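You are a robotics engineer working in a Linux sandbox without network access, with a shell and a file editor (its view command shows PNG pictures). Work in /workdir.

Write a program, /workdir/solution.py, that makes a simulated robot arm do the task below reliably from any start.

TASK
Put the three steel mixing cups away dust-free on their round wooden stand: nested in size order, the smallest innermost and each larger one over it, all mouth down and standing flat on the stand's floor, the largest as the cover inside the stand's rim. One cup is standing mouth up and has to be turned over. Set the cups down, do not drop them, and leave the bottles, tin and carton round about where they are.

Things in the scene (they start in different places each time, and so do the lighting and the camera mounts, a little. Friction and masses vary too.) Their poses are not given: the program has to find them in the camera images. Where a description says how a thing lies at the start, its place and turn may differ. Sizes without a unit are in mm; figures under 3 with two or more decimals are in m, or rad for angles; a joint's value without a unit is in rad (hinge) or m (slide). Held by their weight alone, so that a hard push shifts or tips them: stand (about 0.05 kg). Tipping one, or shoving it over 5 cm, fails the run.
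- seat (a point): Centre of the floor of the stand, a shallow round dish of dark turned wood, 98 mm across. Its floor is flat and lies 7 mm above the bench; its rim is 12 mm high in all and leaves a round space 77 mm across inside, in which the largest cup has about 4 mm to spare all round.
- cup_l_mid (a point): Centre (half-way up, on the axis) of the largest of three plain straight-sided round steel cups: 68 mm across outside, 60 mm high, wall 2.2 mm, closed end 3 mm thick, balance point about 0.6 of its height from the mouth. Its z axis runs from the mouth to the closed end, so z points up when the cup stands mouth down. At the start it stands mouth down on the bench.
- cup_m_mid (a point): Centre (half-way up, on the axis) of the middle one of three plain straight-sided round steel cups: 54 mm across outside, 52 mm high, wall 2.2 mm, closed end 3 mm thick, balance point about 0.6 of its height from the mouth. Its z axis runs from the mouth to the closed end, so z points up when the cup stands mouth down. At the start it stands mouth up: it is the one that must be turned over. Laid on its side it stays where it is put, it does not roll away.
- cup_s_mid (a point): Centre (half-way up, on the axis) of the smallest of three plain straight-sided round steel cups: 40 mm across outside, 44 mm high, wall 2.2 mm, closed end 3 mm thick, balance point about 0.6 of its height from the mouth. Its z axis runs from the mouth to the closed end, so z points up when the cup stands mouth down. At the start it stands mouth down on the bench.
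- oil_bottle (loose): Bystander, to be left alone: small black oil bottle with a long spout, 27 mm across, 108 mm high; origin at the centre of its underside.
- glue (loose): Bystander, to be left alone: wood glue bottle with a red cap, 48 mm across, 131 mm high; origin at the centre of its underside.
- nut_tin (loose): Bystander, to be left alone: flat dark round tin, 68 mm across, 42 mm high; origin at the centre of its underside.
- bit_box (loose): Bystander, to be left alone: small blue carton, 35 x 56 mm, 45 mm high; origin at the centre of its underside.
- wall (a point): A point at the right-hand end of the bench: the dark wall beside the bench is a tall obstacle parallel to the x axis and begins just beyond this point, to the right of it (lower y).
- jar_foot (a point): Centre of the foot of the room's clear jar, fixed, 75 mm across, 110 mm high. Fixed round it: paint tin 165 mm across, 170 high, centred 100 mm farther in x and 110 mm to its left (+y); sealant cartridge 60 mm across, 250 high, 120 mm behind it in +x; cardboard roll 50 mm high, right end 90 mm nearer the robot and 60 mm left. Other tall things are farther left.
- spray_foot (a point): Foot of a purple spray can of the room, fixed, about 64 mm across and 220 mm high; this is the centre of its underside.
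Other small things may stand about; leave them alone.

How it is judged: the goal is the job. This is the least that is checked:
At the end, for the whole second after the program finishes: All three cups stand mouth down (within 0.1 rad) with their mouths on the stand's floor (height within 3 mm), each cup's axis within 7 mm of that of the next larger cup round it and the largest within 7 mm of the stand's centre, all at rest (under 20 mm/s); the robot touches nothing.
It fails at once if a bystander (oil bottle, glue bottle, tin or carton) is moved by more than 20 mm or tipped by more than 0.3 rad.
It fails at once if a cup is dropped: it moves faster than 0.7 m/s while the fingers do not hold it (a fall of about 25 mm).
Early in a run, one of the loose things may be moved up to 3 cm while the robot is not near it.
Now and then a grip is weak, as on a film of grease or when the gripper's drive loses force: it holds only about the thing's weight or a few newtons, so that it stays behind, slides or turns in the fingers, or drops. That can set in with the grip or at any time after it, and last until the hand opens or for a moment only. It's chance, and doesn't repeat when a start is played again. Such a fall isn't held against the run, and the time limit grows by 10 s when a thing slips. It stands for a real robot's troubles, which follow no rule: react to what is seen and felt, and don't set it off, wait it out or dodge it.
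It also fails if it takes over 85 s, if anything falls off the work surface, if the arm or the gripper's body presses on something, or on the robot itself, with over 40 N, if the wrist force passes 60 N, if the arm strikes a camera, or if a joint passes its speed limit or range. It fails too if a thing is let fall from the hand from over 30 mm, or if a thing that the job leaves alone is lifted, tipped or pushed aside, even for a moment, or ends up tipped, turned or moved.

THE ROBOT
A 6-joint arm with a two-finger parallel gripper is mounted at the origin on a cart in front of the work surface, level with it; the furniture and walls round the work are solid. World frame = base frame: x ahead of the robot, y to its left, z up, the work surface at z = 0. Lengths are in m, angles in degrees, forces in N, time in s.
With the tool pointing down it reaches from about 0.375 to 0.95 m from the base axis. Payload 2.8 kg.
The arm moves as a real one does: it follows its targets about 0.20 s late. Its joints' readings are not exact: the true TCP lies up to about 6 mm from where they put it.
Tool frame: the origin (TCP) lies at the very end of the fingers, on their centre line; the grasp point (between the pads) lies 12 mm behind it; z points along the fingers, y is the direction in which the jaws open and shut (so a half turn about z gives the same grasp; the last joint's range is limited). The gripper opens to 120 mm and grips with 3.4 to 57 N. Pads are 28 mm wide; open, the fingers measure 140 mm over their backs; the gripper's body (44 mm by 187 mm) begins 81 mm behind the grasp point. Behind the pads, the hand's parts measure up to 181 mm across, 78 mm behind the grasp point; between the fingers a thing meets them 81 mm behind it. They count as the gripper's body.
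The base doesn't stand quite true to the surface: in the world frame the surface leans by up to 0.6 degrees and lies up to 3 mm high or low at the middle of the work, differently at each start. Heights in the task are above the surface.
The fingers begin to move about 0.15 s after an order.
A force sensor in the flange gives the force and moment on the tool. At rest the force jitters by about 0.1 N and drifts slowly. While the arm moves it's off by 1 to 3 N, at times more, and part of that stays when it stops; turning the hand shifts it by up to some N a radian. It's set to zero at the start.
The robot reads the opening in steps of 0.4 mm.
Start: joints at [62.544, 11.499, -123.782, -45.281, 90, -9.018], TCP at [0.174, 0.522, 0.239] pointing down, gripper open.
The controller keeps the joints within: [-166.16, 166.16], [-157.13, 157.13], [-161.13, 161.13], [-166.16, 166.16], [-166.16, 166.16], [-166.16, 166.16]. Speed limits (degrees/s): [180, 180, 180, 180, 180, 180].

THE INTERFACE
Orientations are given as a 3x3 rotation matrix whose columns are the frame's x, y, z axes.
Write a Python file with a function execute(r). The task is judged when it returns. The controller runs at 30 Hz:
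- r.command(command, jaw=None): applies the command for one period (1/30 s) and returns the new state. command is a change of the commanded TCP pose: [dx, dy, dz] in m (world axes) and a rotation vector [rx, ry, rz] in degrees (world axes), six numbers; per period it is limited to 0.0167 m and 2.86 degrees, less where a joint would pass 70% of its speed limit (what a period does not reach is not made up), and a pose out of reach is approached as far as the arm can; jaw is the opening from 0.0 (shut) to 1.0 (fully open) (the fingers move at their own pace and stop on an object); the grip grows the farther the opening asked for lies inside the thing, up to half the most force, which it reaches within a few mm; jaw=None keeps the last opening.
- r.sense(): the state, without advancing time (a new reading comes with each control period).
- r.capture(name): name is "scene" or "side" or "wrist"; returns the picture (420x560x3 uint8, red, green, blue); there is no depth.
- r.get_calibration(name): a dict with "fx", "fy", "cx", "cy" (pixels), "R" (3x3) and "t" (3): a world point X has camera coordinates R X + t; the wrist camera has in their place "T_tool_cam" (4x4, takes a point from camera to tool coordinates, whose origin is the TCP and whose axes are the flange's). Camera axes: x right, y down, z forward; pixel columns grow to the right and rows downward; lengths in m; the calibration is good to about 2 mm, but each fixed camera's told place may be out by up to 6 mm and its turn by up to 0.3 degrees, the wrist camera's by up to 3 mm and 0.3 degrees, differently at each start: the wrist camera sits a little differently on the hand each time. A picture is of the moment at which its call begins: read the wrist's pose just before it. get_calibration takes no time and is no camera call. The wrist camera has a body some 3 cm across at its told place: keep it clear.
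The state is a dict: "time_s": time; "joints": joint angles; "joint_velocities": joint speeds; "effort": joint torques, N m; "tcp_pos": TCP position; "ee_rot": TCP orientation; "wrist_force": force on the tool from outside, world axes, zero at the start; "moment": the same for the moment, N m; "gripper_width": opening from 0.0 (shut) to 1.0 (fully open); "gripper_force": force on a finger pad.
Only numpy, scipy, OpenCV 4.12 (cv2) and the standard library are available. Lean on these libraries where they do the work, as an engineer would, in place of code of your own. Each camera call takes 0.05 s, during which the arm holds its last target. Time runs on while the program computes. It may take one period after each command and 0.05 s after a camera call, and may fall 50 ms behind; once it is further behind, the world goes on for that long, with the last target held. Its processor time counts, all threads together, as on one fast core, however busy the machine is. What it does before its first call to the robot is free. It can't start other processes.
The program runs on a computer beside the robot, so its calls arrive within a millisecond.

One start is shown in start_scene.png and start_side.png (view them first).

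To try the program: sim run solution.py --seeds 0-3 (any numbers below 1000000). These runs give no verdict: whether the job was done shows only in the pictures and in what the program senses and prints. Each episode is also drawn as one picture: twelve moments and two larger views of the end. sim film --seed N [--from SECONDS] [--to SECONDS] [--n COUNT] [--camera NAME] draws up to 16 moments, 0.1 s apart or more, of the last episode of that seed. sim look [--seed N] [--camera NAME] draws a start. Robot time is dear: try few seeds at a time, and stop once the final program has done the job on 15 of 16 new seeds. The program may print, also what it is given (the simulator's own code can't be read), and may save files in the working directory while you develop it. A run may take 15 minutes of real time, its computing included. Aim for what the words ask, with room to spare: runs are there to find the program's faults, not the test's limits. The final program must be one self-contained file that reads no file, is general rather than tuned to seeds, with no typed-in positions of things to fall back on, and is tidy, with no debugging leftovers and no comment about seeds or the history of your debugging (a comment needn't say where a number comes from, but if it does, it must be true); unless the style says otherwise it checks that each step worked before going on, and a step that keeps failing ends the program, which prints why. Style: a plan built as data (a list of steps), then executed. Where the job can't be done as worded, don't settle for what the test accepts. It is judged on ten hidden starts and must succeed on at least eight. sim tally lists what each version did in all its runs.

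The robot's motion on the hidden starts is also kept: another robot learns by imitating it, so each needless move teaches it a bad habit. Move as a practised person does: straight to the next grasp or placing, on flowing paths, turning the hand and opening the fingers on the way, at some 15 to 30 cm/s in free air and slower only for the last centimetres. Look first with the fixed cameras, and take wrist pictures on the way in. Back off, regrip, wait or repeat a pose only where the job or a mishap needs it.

View /workdir/start_scene.png

View /workdir/start_side.png

```bash
cd /workdir; ls -la; sim --help; sim run --help; sim look --help; sim film --help; nproc; python3 -c "import matplotlib, PIL; print('ok')"
```

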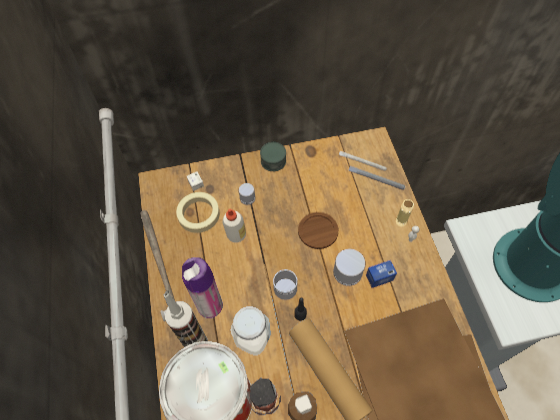

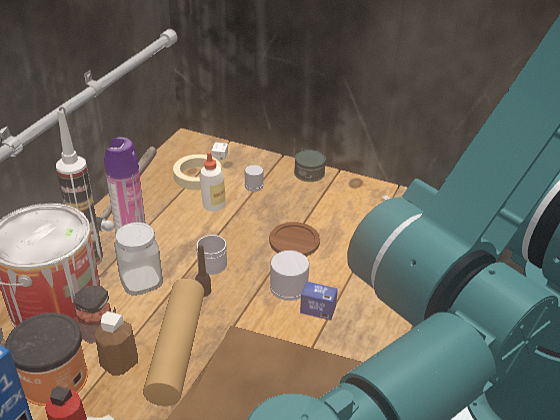

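```text
total 720
drwxr-xr-x  3 agent agent   4096 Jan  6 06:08 .
drwxr-xr-x 23 root  root    4096 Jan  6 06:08 ..
drwxr-xr-x  2 agent agent   4096 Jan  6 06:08 pics
-rw-r--r--  1 agent agent 321934 Jan  1  1970 start_scene.png
-rw-r--r--  1 agent agent 401220 Jan  1  1970 start_side.png
usage: sim [-h] {run,look,film,tally} ...

positional arguments:
  {run,look,film,tally}

options:
  -h, --help            show this help message and exit
usage: sim run [-h] [--seeds SEEDS] [--film] program

positional arguments:
  program

options:
  -h, --help     show this help message and exit
  --seeds SEEDS
  --film
usage: sim look [-h] [--seed SEED] [--camera CAMERA]

options:
  -h, --help       show this help message and exit
  --seed SEED
  --camera CAMERA
usage: sim film [-h] [--seed SEED] [--from START] [--to STOP] [--n N]
                [--camera CAMERA]

options:
  -h, --help       show this help message and exit
  --seed SEED
  --from START
  --to STOP
  --n N
  --camera CAMERA
4
Traceback (most recent call last):
  File "<string>", line 1, in <module>
    import matplotlib, PIL; print('ok')
    ^^^^^^^^^^^^^^^^^^^^^^
ModuleNotFoundError: No module named 'matplotlib'
```

```bash
cd /workdir; mkdir -p data; cat > probe.py <<'E'
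import numpy as np, cv2, pickle, os, time
def execute(r):
    s=r.sense()
    d={'s':s}
    for n in ('scene','side','wrist'):
        d[n]=r.capture(n); d[n+'_cal']=r.get_calibration(n)
    k=len([f for f in os.listdir('data') if f.startswith('p')])
    pickle.dump(d,open('data/p%d_%d.pkl'%(time.time()*1000,os.getpid()),'wb'))
    np.set_printoptions(precision=4,suppress=True)
    print({k:v for k,v in d.items() if k.endswith('cal') or k=='s'})
E
time sim run probe.py --seeds 0-1; ls data pics; python3 -c "import cv2,scipy;print(cv2.__version__,scipy.__version__)"
```

```text
seed 0: ran (1.45 s)
  peaks (forces smoothed over 0.04 s; joint_speed as a share of its limit): {'wrist_N': 0.14, 'joint_speed': 0.0}
  printed:
    {'s': {'time_s': 0.0, 'joints': array([  62.5416,   11.7797, -123.798 ,  -45.0133,   89.9982,   -9.0208]), 'joint_velocities': array([ 0.1377, -0.0462, -0.2765, -0.0517, -0.1684, -0.0253]), 'effort': array([ -0.0167, -23.3518,  23.6217,  -3.8601,   0.0072,   0.0019]), 'tcp_pos': array([0.1732, 0.5202, 0.2348]), 'ee_rot': array([[ 0.3162,  0.9487, -0.0045],
           [ 0.9486, -0.3163, -0.0088],
           [-0.0097, -0.0015, -1.    ]]), 'wrist_force': array([0., 0., 0.]), 'moment': array([-0.    , -0.0007,  0.0004]), 'gripper_force': 0.0, 'gripper_width': 0.9997834776815455}, 'scene_cal': {'fx': 491.7446610030268, 'fy': 491.7446610030268, 'cx': 282.53882059752317, 'cy': 206.93972782739039, 'R': array([[-0.956 ,  0.2933, -0.0065],
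           [ 0.2582,  0.8306, -0.4935],
           [-0.1393, -0.4734, -0.8697]]), 't': array([0.5501, 0.0969, 1.1358])}, 'side_cal': {'fx': 680.3898950047064, 'fy': 680.3898950047064, 'cx': 279.5035312996285, 'cy': 209.22108731220905, 'R': array([[-0.9171, -0.3984, -0.0136],
           [-0.2309,  0.5586, -0.7966],
           [ 0.325 , -0.7275, -0.6043]]), 't': array([0.376 , 0.296 , 1.0189])}, 'wrist_cal': {'fx': 326.5071912080233, 'fy': 326.5071912080233, 'cx': 281.2872244650635, 'cy': 205.14429520475514, 'T_tool_cam': array([[-0.0017, -0.969 , -0.247 ,  0.07  ],
           [ 1.    , -0.0019,  0.0008,  0.0158],
           [-0.0013, -0.247 ,  0.969 , -0.1637],
           [ 0.    ,  0.    ,  0.    ,  1.    ]])}}
seed 1: ran (1.45 s)
  peaks (forces smoothed over 0.04 s; joint_speed as a share of its limit): {'wrist_N': 1.05, 'joint_speed': 0.01}
  printed:
    {'s': {'time_s': 0.0, 'joints': array([  62.5476,   11.7846, -124.1708,  -45.0066,   90.0017,   -9.0178]), 'joint_velocities': array([-0.1238,  0.9122, -1.4874,  1.0139,  0.1812,  0.1765]), 'effort': array([ -0.2099, -23.0545,  15.3324,  -3.8076,   0.0089,   0.0047]), 'tcp_pos': array([0.1716, 0.5173, 0.2318]), 'ee_rot': array([[ 0.3162,  0.9487, -0.0077],
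           [ 0.9486, -0.3162, -0.0147],
           [-0.0164, -0.0026, -0.9999]]), 'wrist_force': array([0., 0., 0.]), 'moment': array([0.0078, 0.0052, 0.0029]), 'gripper_force': 0.0, 'gripper_width': 0.9997834776815455}, 'scene_cal': {'fx': 491.7446610030268, 'fy': 491.7446610030268, 'cx': 282.53882059752317, 'cy': 206.93972782739039, 'R': array([[-0.9725,  0.2329,  0.0068],
           [ 0.2004,  0.8512, -0.4851],
           [-0.1188, -0.4704, -0.8744]]), 't': array([0.5831, 0.092 , 1.1367])}, 'side_cal': {'fx': 680.3898950047064, 'fy': 680.3898950047064, 'cx': 279.5035312996285, 'cy': 209.22108731220905, 'R': array([[-0.9243, -0.3817,  0.0021],
           [-0.2366,  0.5688, -0.7877],
           [ 0.2995, -0.7286, -0.616 ]]), 't': array([0.3777, 0.2956, 1.0429])}, 'wrist_cal': {'fx': 326.5071912080233, 'fy': 326.5071912080233, 'cx': 281.2872244650635, 'cy': 205.14429520475514, 'T_tool_cam': array([[-0.0017, -0.969 , -0.247 ,  0.07  ],
           [ 1.    , -0.0019,  0.0008,  0.0158],
           [-0.0013, -0.247 ,  0.969 , -0.1637],
           [ 0.    ,  0.    ,  0.    ,  1.    ]])}}
2 run
data:
p1799215759906_889.pkl
p1799215759973_890.pkl

pics:
4.12.0 1.16.1

real	0m16.792s
user	0m0.051s
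sys	0m0.008s
```

```bash
cd /workdir; sim run probe.py --seeds 2-15 >/dev/null; ls data pics; sim look --seed 0; cat > v.py <<'E'
import pickle,glob,cv2,numpy as np
fs=sorted(glob.glob('data/p*.pkl'))
D=[pickle.load(open(f,'rb')) for f in fs]
def mont(ims,c):
    return np.vstack([np.hstack(ims[i:i+c]) for i in range(0,len(ims),c)])
cv2.imwrite('m1.png',mont([cv2.resize(d['scene'][100:380,130:450,::-1],None,fx=1.5,fy=1.5,interpolation=cv2.INTER_CUBIC) for d in D],4))
cv2.imwrite('m2.png',mont([cv2.resize(d['side'][110:370,100:420,::-1],None,fx=1.5,fy=1.5,interpolation=cv2.INTER_CUBIC) for d in D],4))
cv2.imwrite('m3.png',D[0]['wrist'][...,::-1])
for d in D:
  print([np.round(-d[c]['R'].T@d[c]['t'],3) for c in('scene_cal','side_cal')])
E
python3 v.py
```

View /workdir/m1.png

View /workdir/m2.png

View /workdir/m3.png

```text
data:
p1799215759906_889.pkl
p1799215759973_890.pkl
p1799215786240_932.pkl
p1799215786479_933.pkl
p1799215786511_935.pkl
p1799215786798_931.pkl
p1799215798533_963.pkl
p1799215799179_966.pkl
p1799215799461_972.pkl
p1799215799770_969.pkl
p1799215810058_995.pkl
p1799215811760_1001.pkl
p1799215812628_998.pkl
p1799215813223_1004.pkl
p1799215821295_1027.pkl
p1799215824056_1030.pkl

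pics:
picture: /workdir/pics/look_1.png
[array([0.659, 0.296, 1.039]), array([0.082, 0.726, 0.857])]
[array([0.684, 0.321, 1.035]), array([0.107, 0.736, 0.875])]
[array([0.653, 0.31 , 1.047]), array([0.073, 0.725, 0.859])]
[array([0.664, 0.321, 1.04 ]), array([0.112, 0.719, 0.864])]
[array([0.676, 0.326, 1.059]), array([0.095, 0.738, 0.877])]
[array([0.652, 0.294, 1.046]), array([0.103, 0.724, 0.872])]
[array([0.684, 0.328, 1.062]), array([0.091, 0.723, 0.881])]
[array([0.641, 0.3  , 1.038]), array([0.079, 0.704, 0.849])]
[array([0.663, 0.337, 1.03 ]), array([0.105, 0.714, 0.855])]
[array([0.647, 0.32 , 1.054]), array([0.113, 0.74 , 0.865])]
[array([0.653, 0.319, 1.035]), array([0.102, 0.747, 0.856])]
[array([0.668, 0.322, 1.048]), array([0.099, 0.721, 0.863])]
[array([0.642, 0.329, 1.051]), array([0.084, 0.731, 0.846])]
[array([0.67 , 0.315, 1.036]), array([0.114, 0.709, 0.858])]
[array([0.66 , 0.321, 1.031]), array([0.111, 0.748, 0.847])]
[array([0.638, 0.308, 1.032]), array([0.115, 0.707, 0.869])]
```

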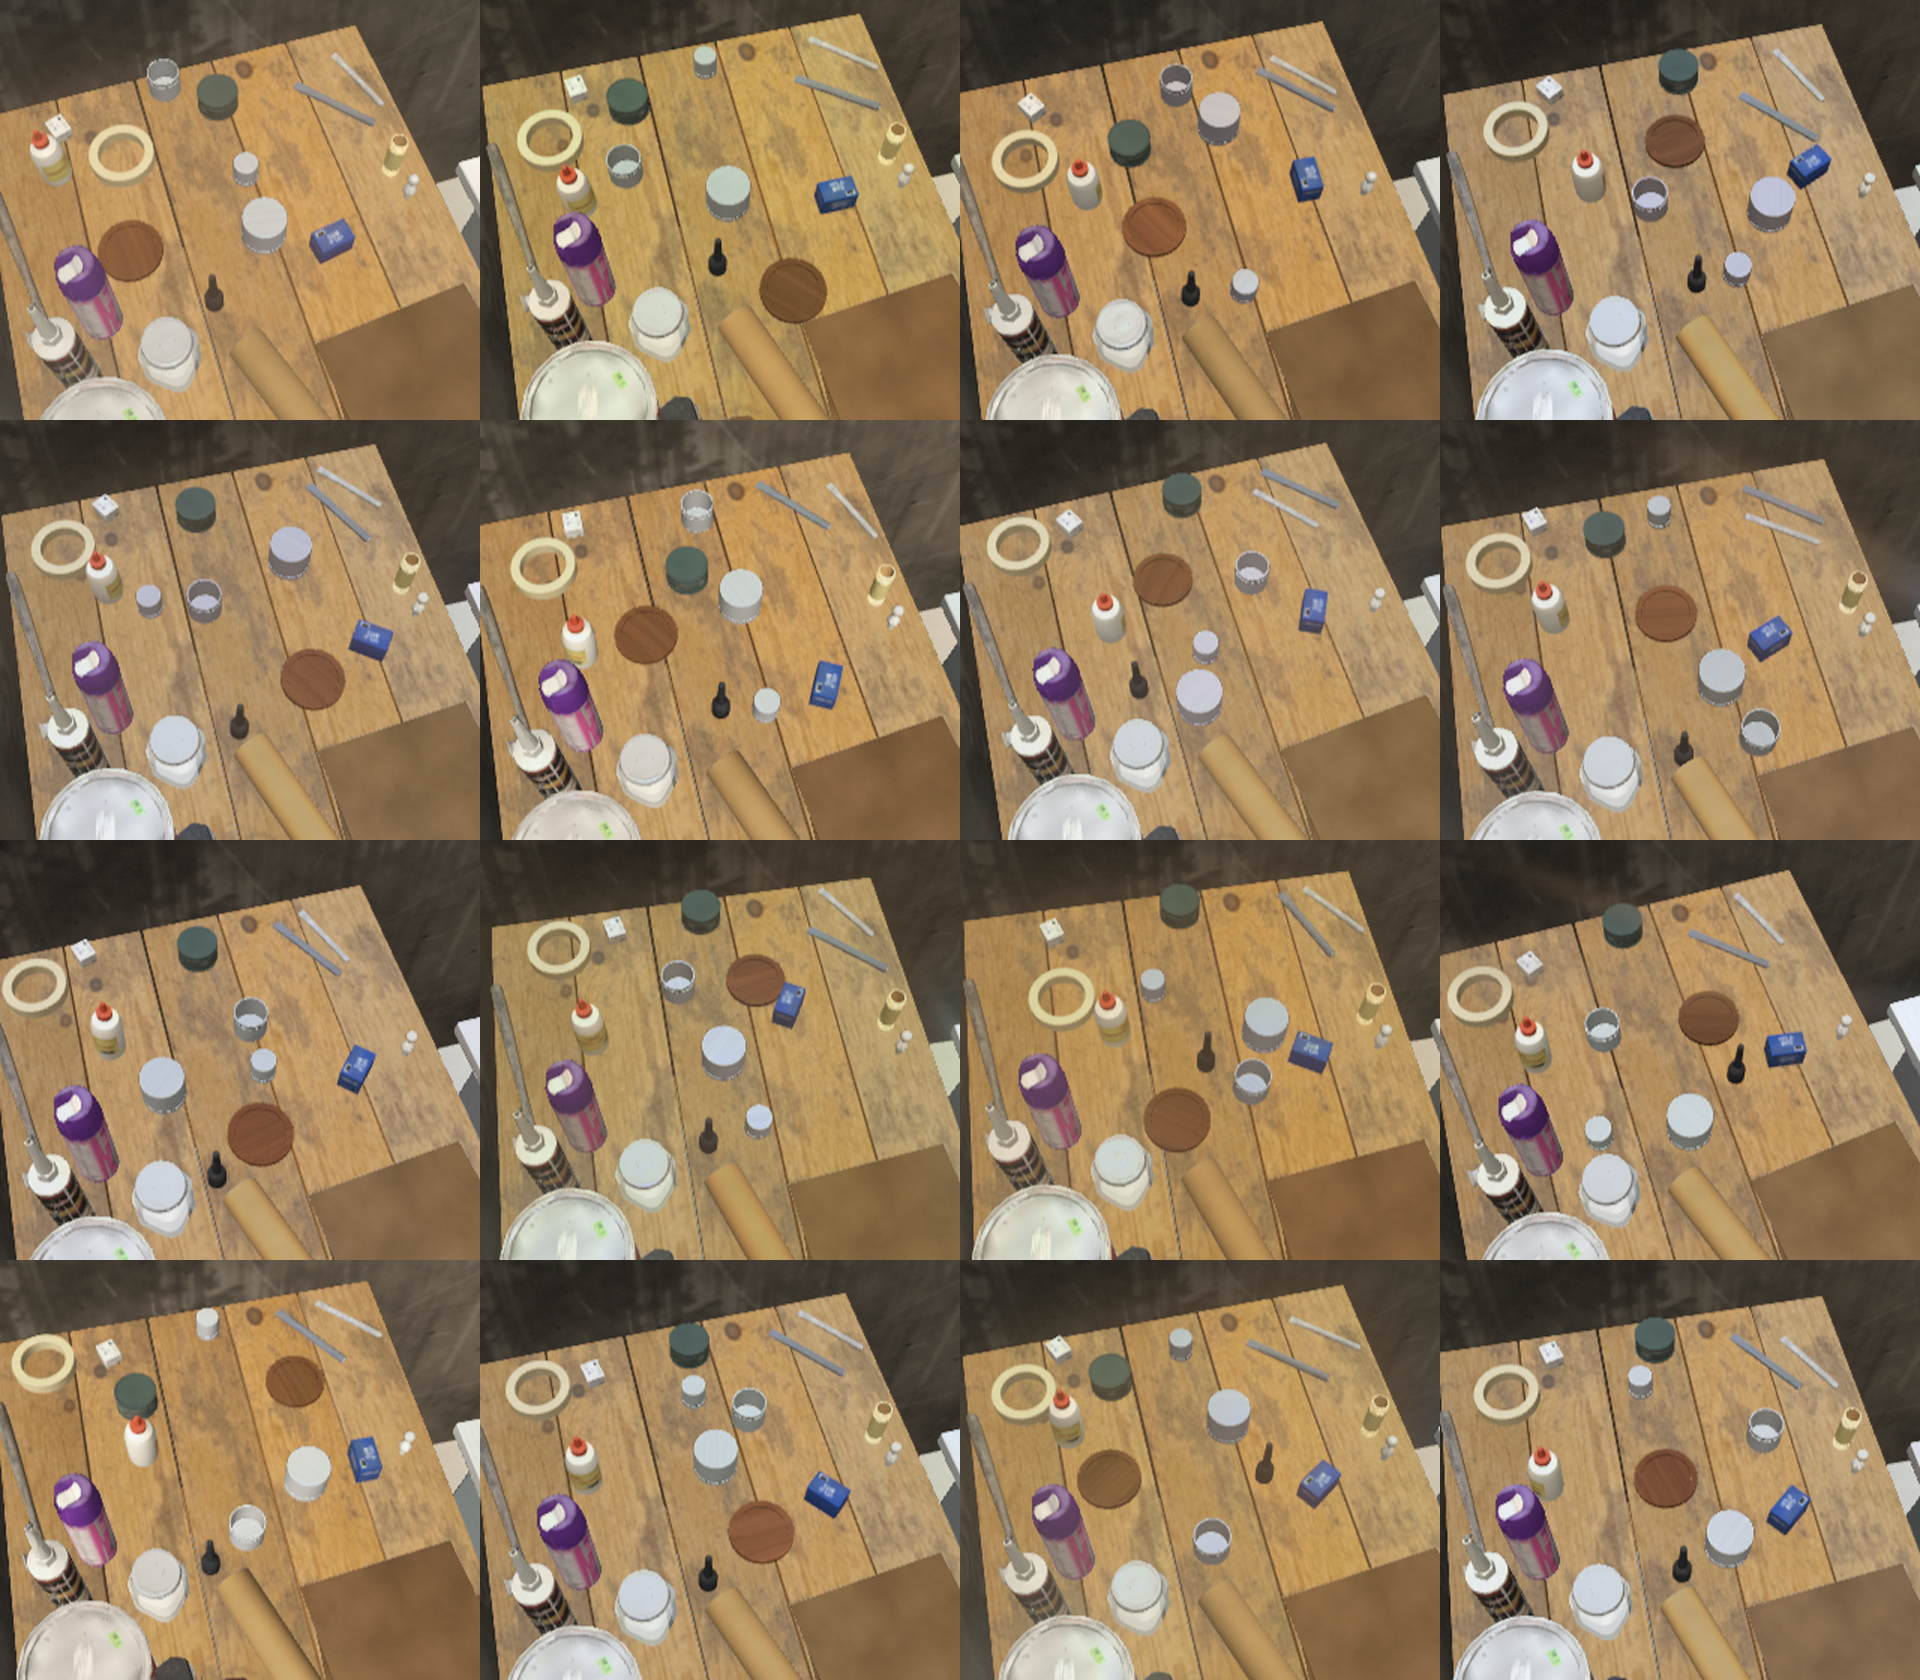

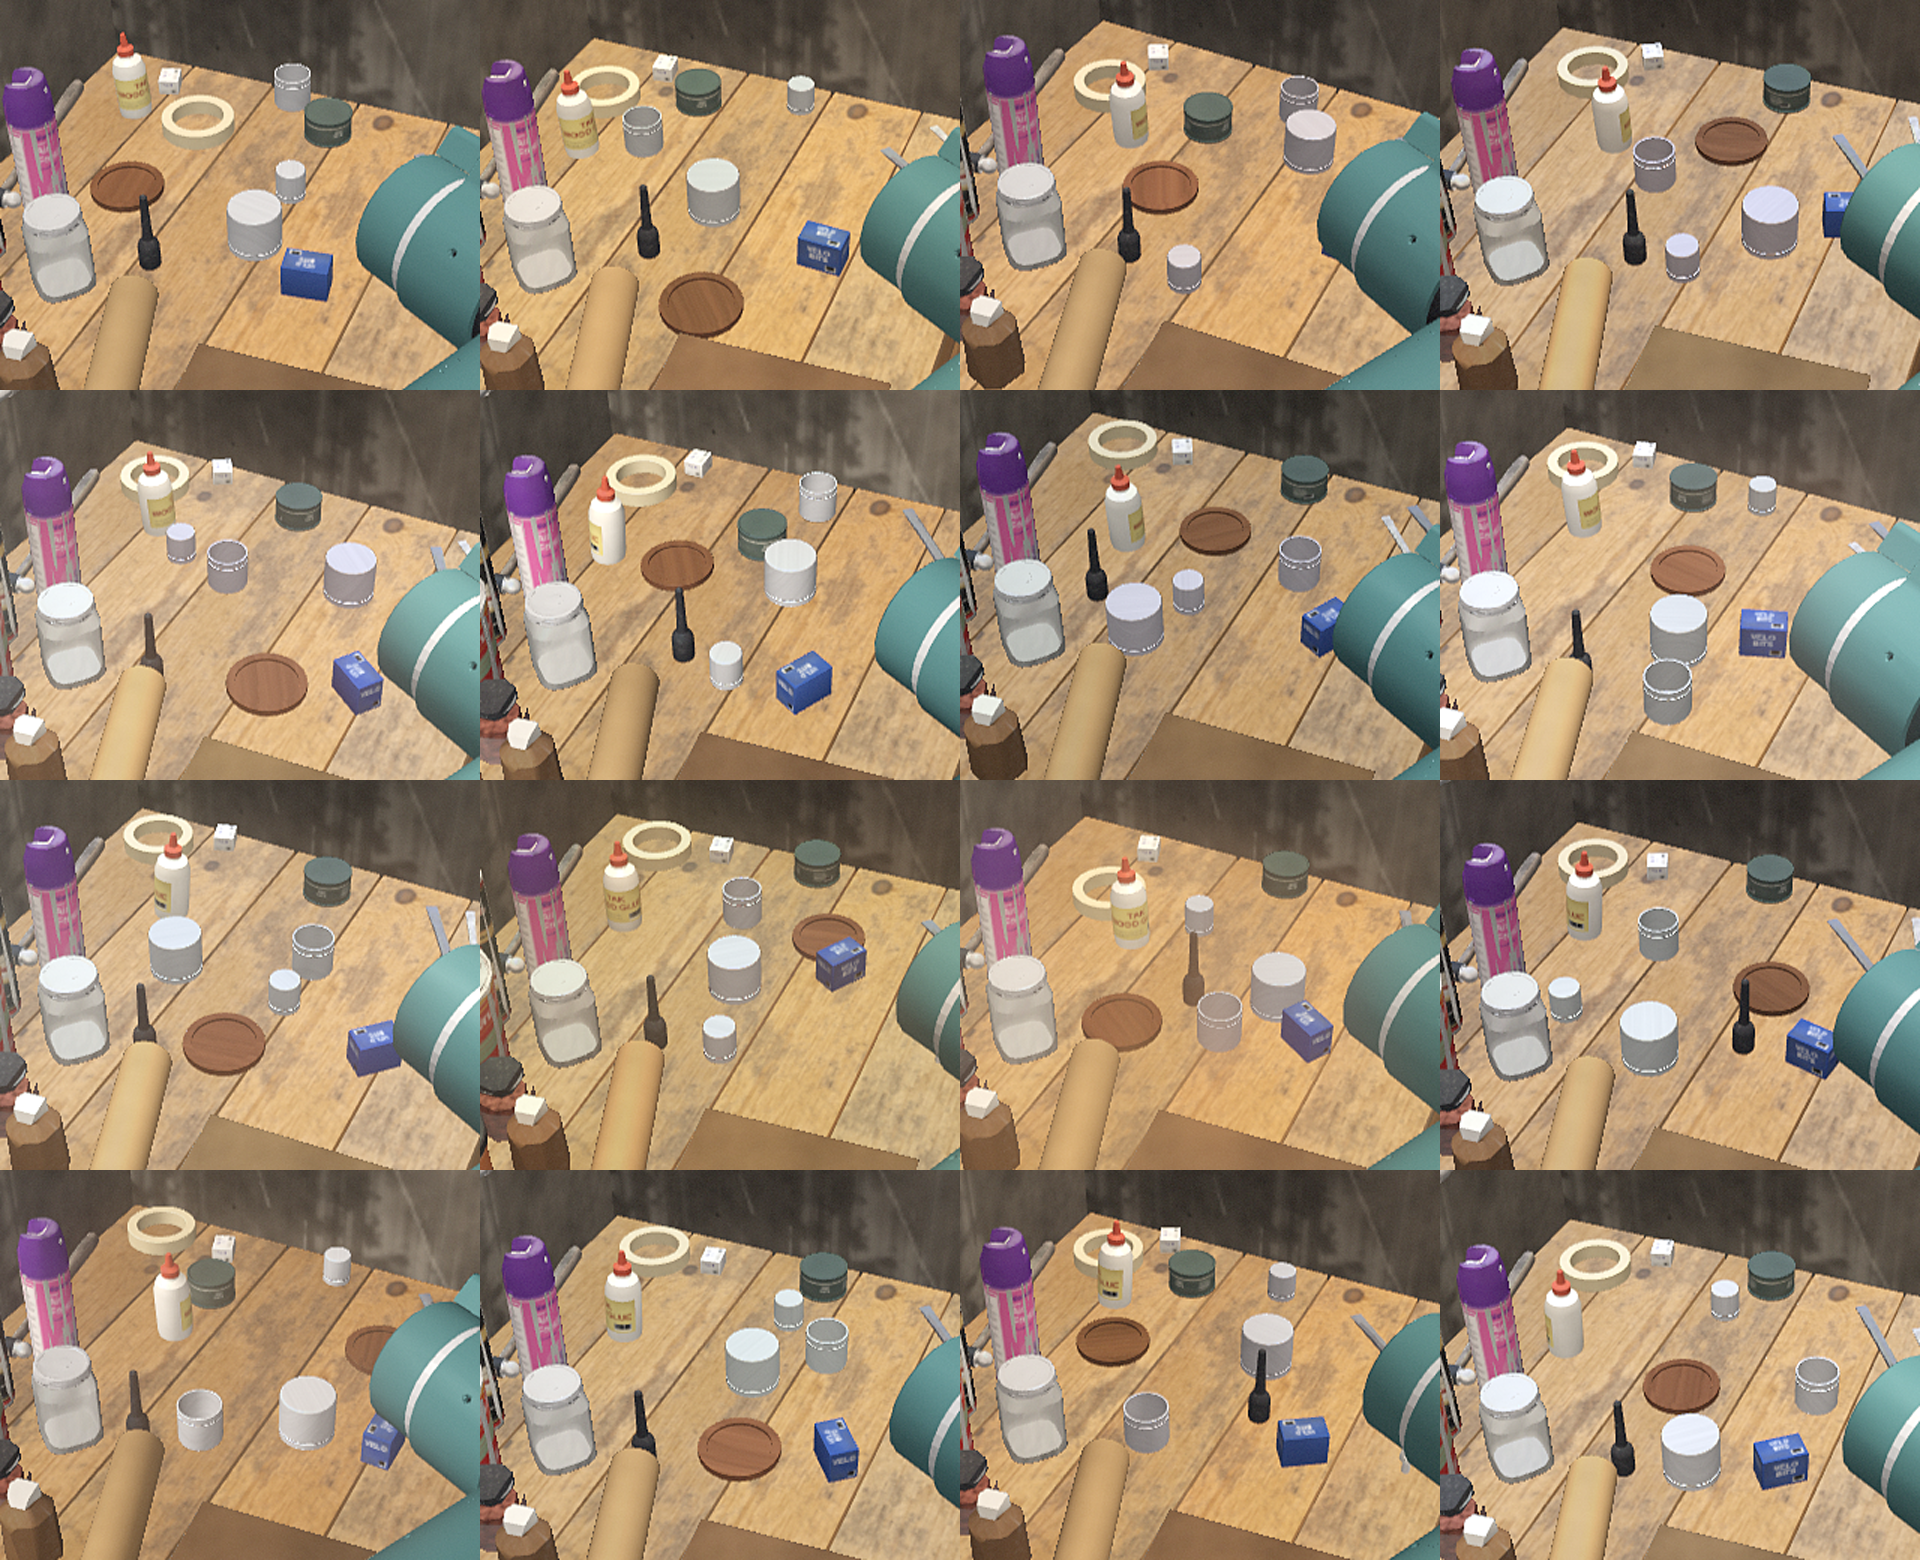

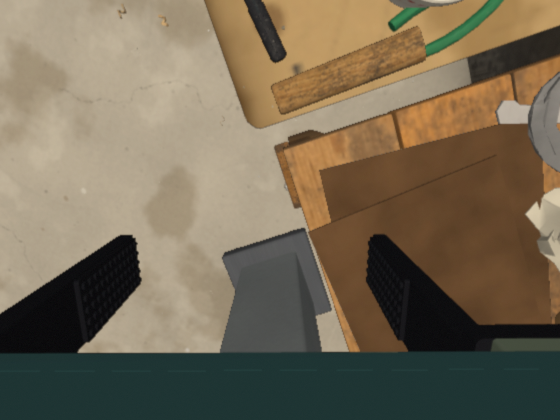

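```bash
cd /workdir; cat > v2.py <<'E'
import pickle,glob,cv2,numpy as np
fs=sorted(glob.glob('data/p*.pkl'))
D=[pickle.load(open(f,'rb')) for f in fs]
def ortho(d,n,z=0,res=0.001):
    c=d[n+'_cal']
    xs=np.arange(1.05,0.15,-res); ys=np.arange(0.35,-0.65,-res)
    X,Y=np.meshgrid(xs,ys,indexing='ij')
    P=np.stack([X,Y,X*0+z],-1)@c['R'].T+c['t']
    u=(P[...,0]/P[...,2]*c['fx']+c['cx']).astype('f4'); v=(P[...,1]/P[...,2]*c['fy']+c['cy']).astype('f4')
    im=cv2.remap(d[n][...,::-1].copy(),u,v,cv2.INTER_CUBIC)
    for x in np.arange(0.2,1.05,0.1):
        i=int(round((1.05-x)/res)); im[i,::4]=255; cv2.putText(im,'%.1f'%x,(2,i),0,.5,(0,255,255))
    for y in np.arange(-.6,.35,0.1):
        j=int(round((0.35-y)/res)); im[::4,j]=255; cv2.putText(im,'%.1f'%y,(j,12),0,.5,(0,255,255))
    return im
cv2.imwrite('m1.png',np.hstack([ortho(D[0],'scene'),ortho(D[0],'side')]))
cv2.imwrite('m2.png',np.hstack([np.mean([ortho(d,n) for d in D],0).astype('u1') for n in('scene','side')]))
E
python3 v2.py
```

View /workdir/m1.png

View /workdir/m2.png

View /workdir/pics/look_1.png

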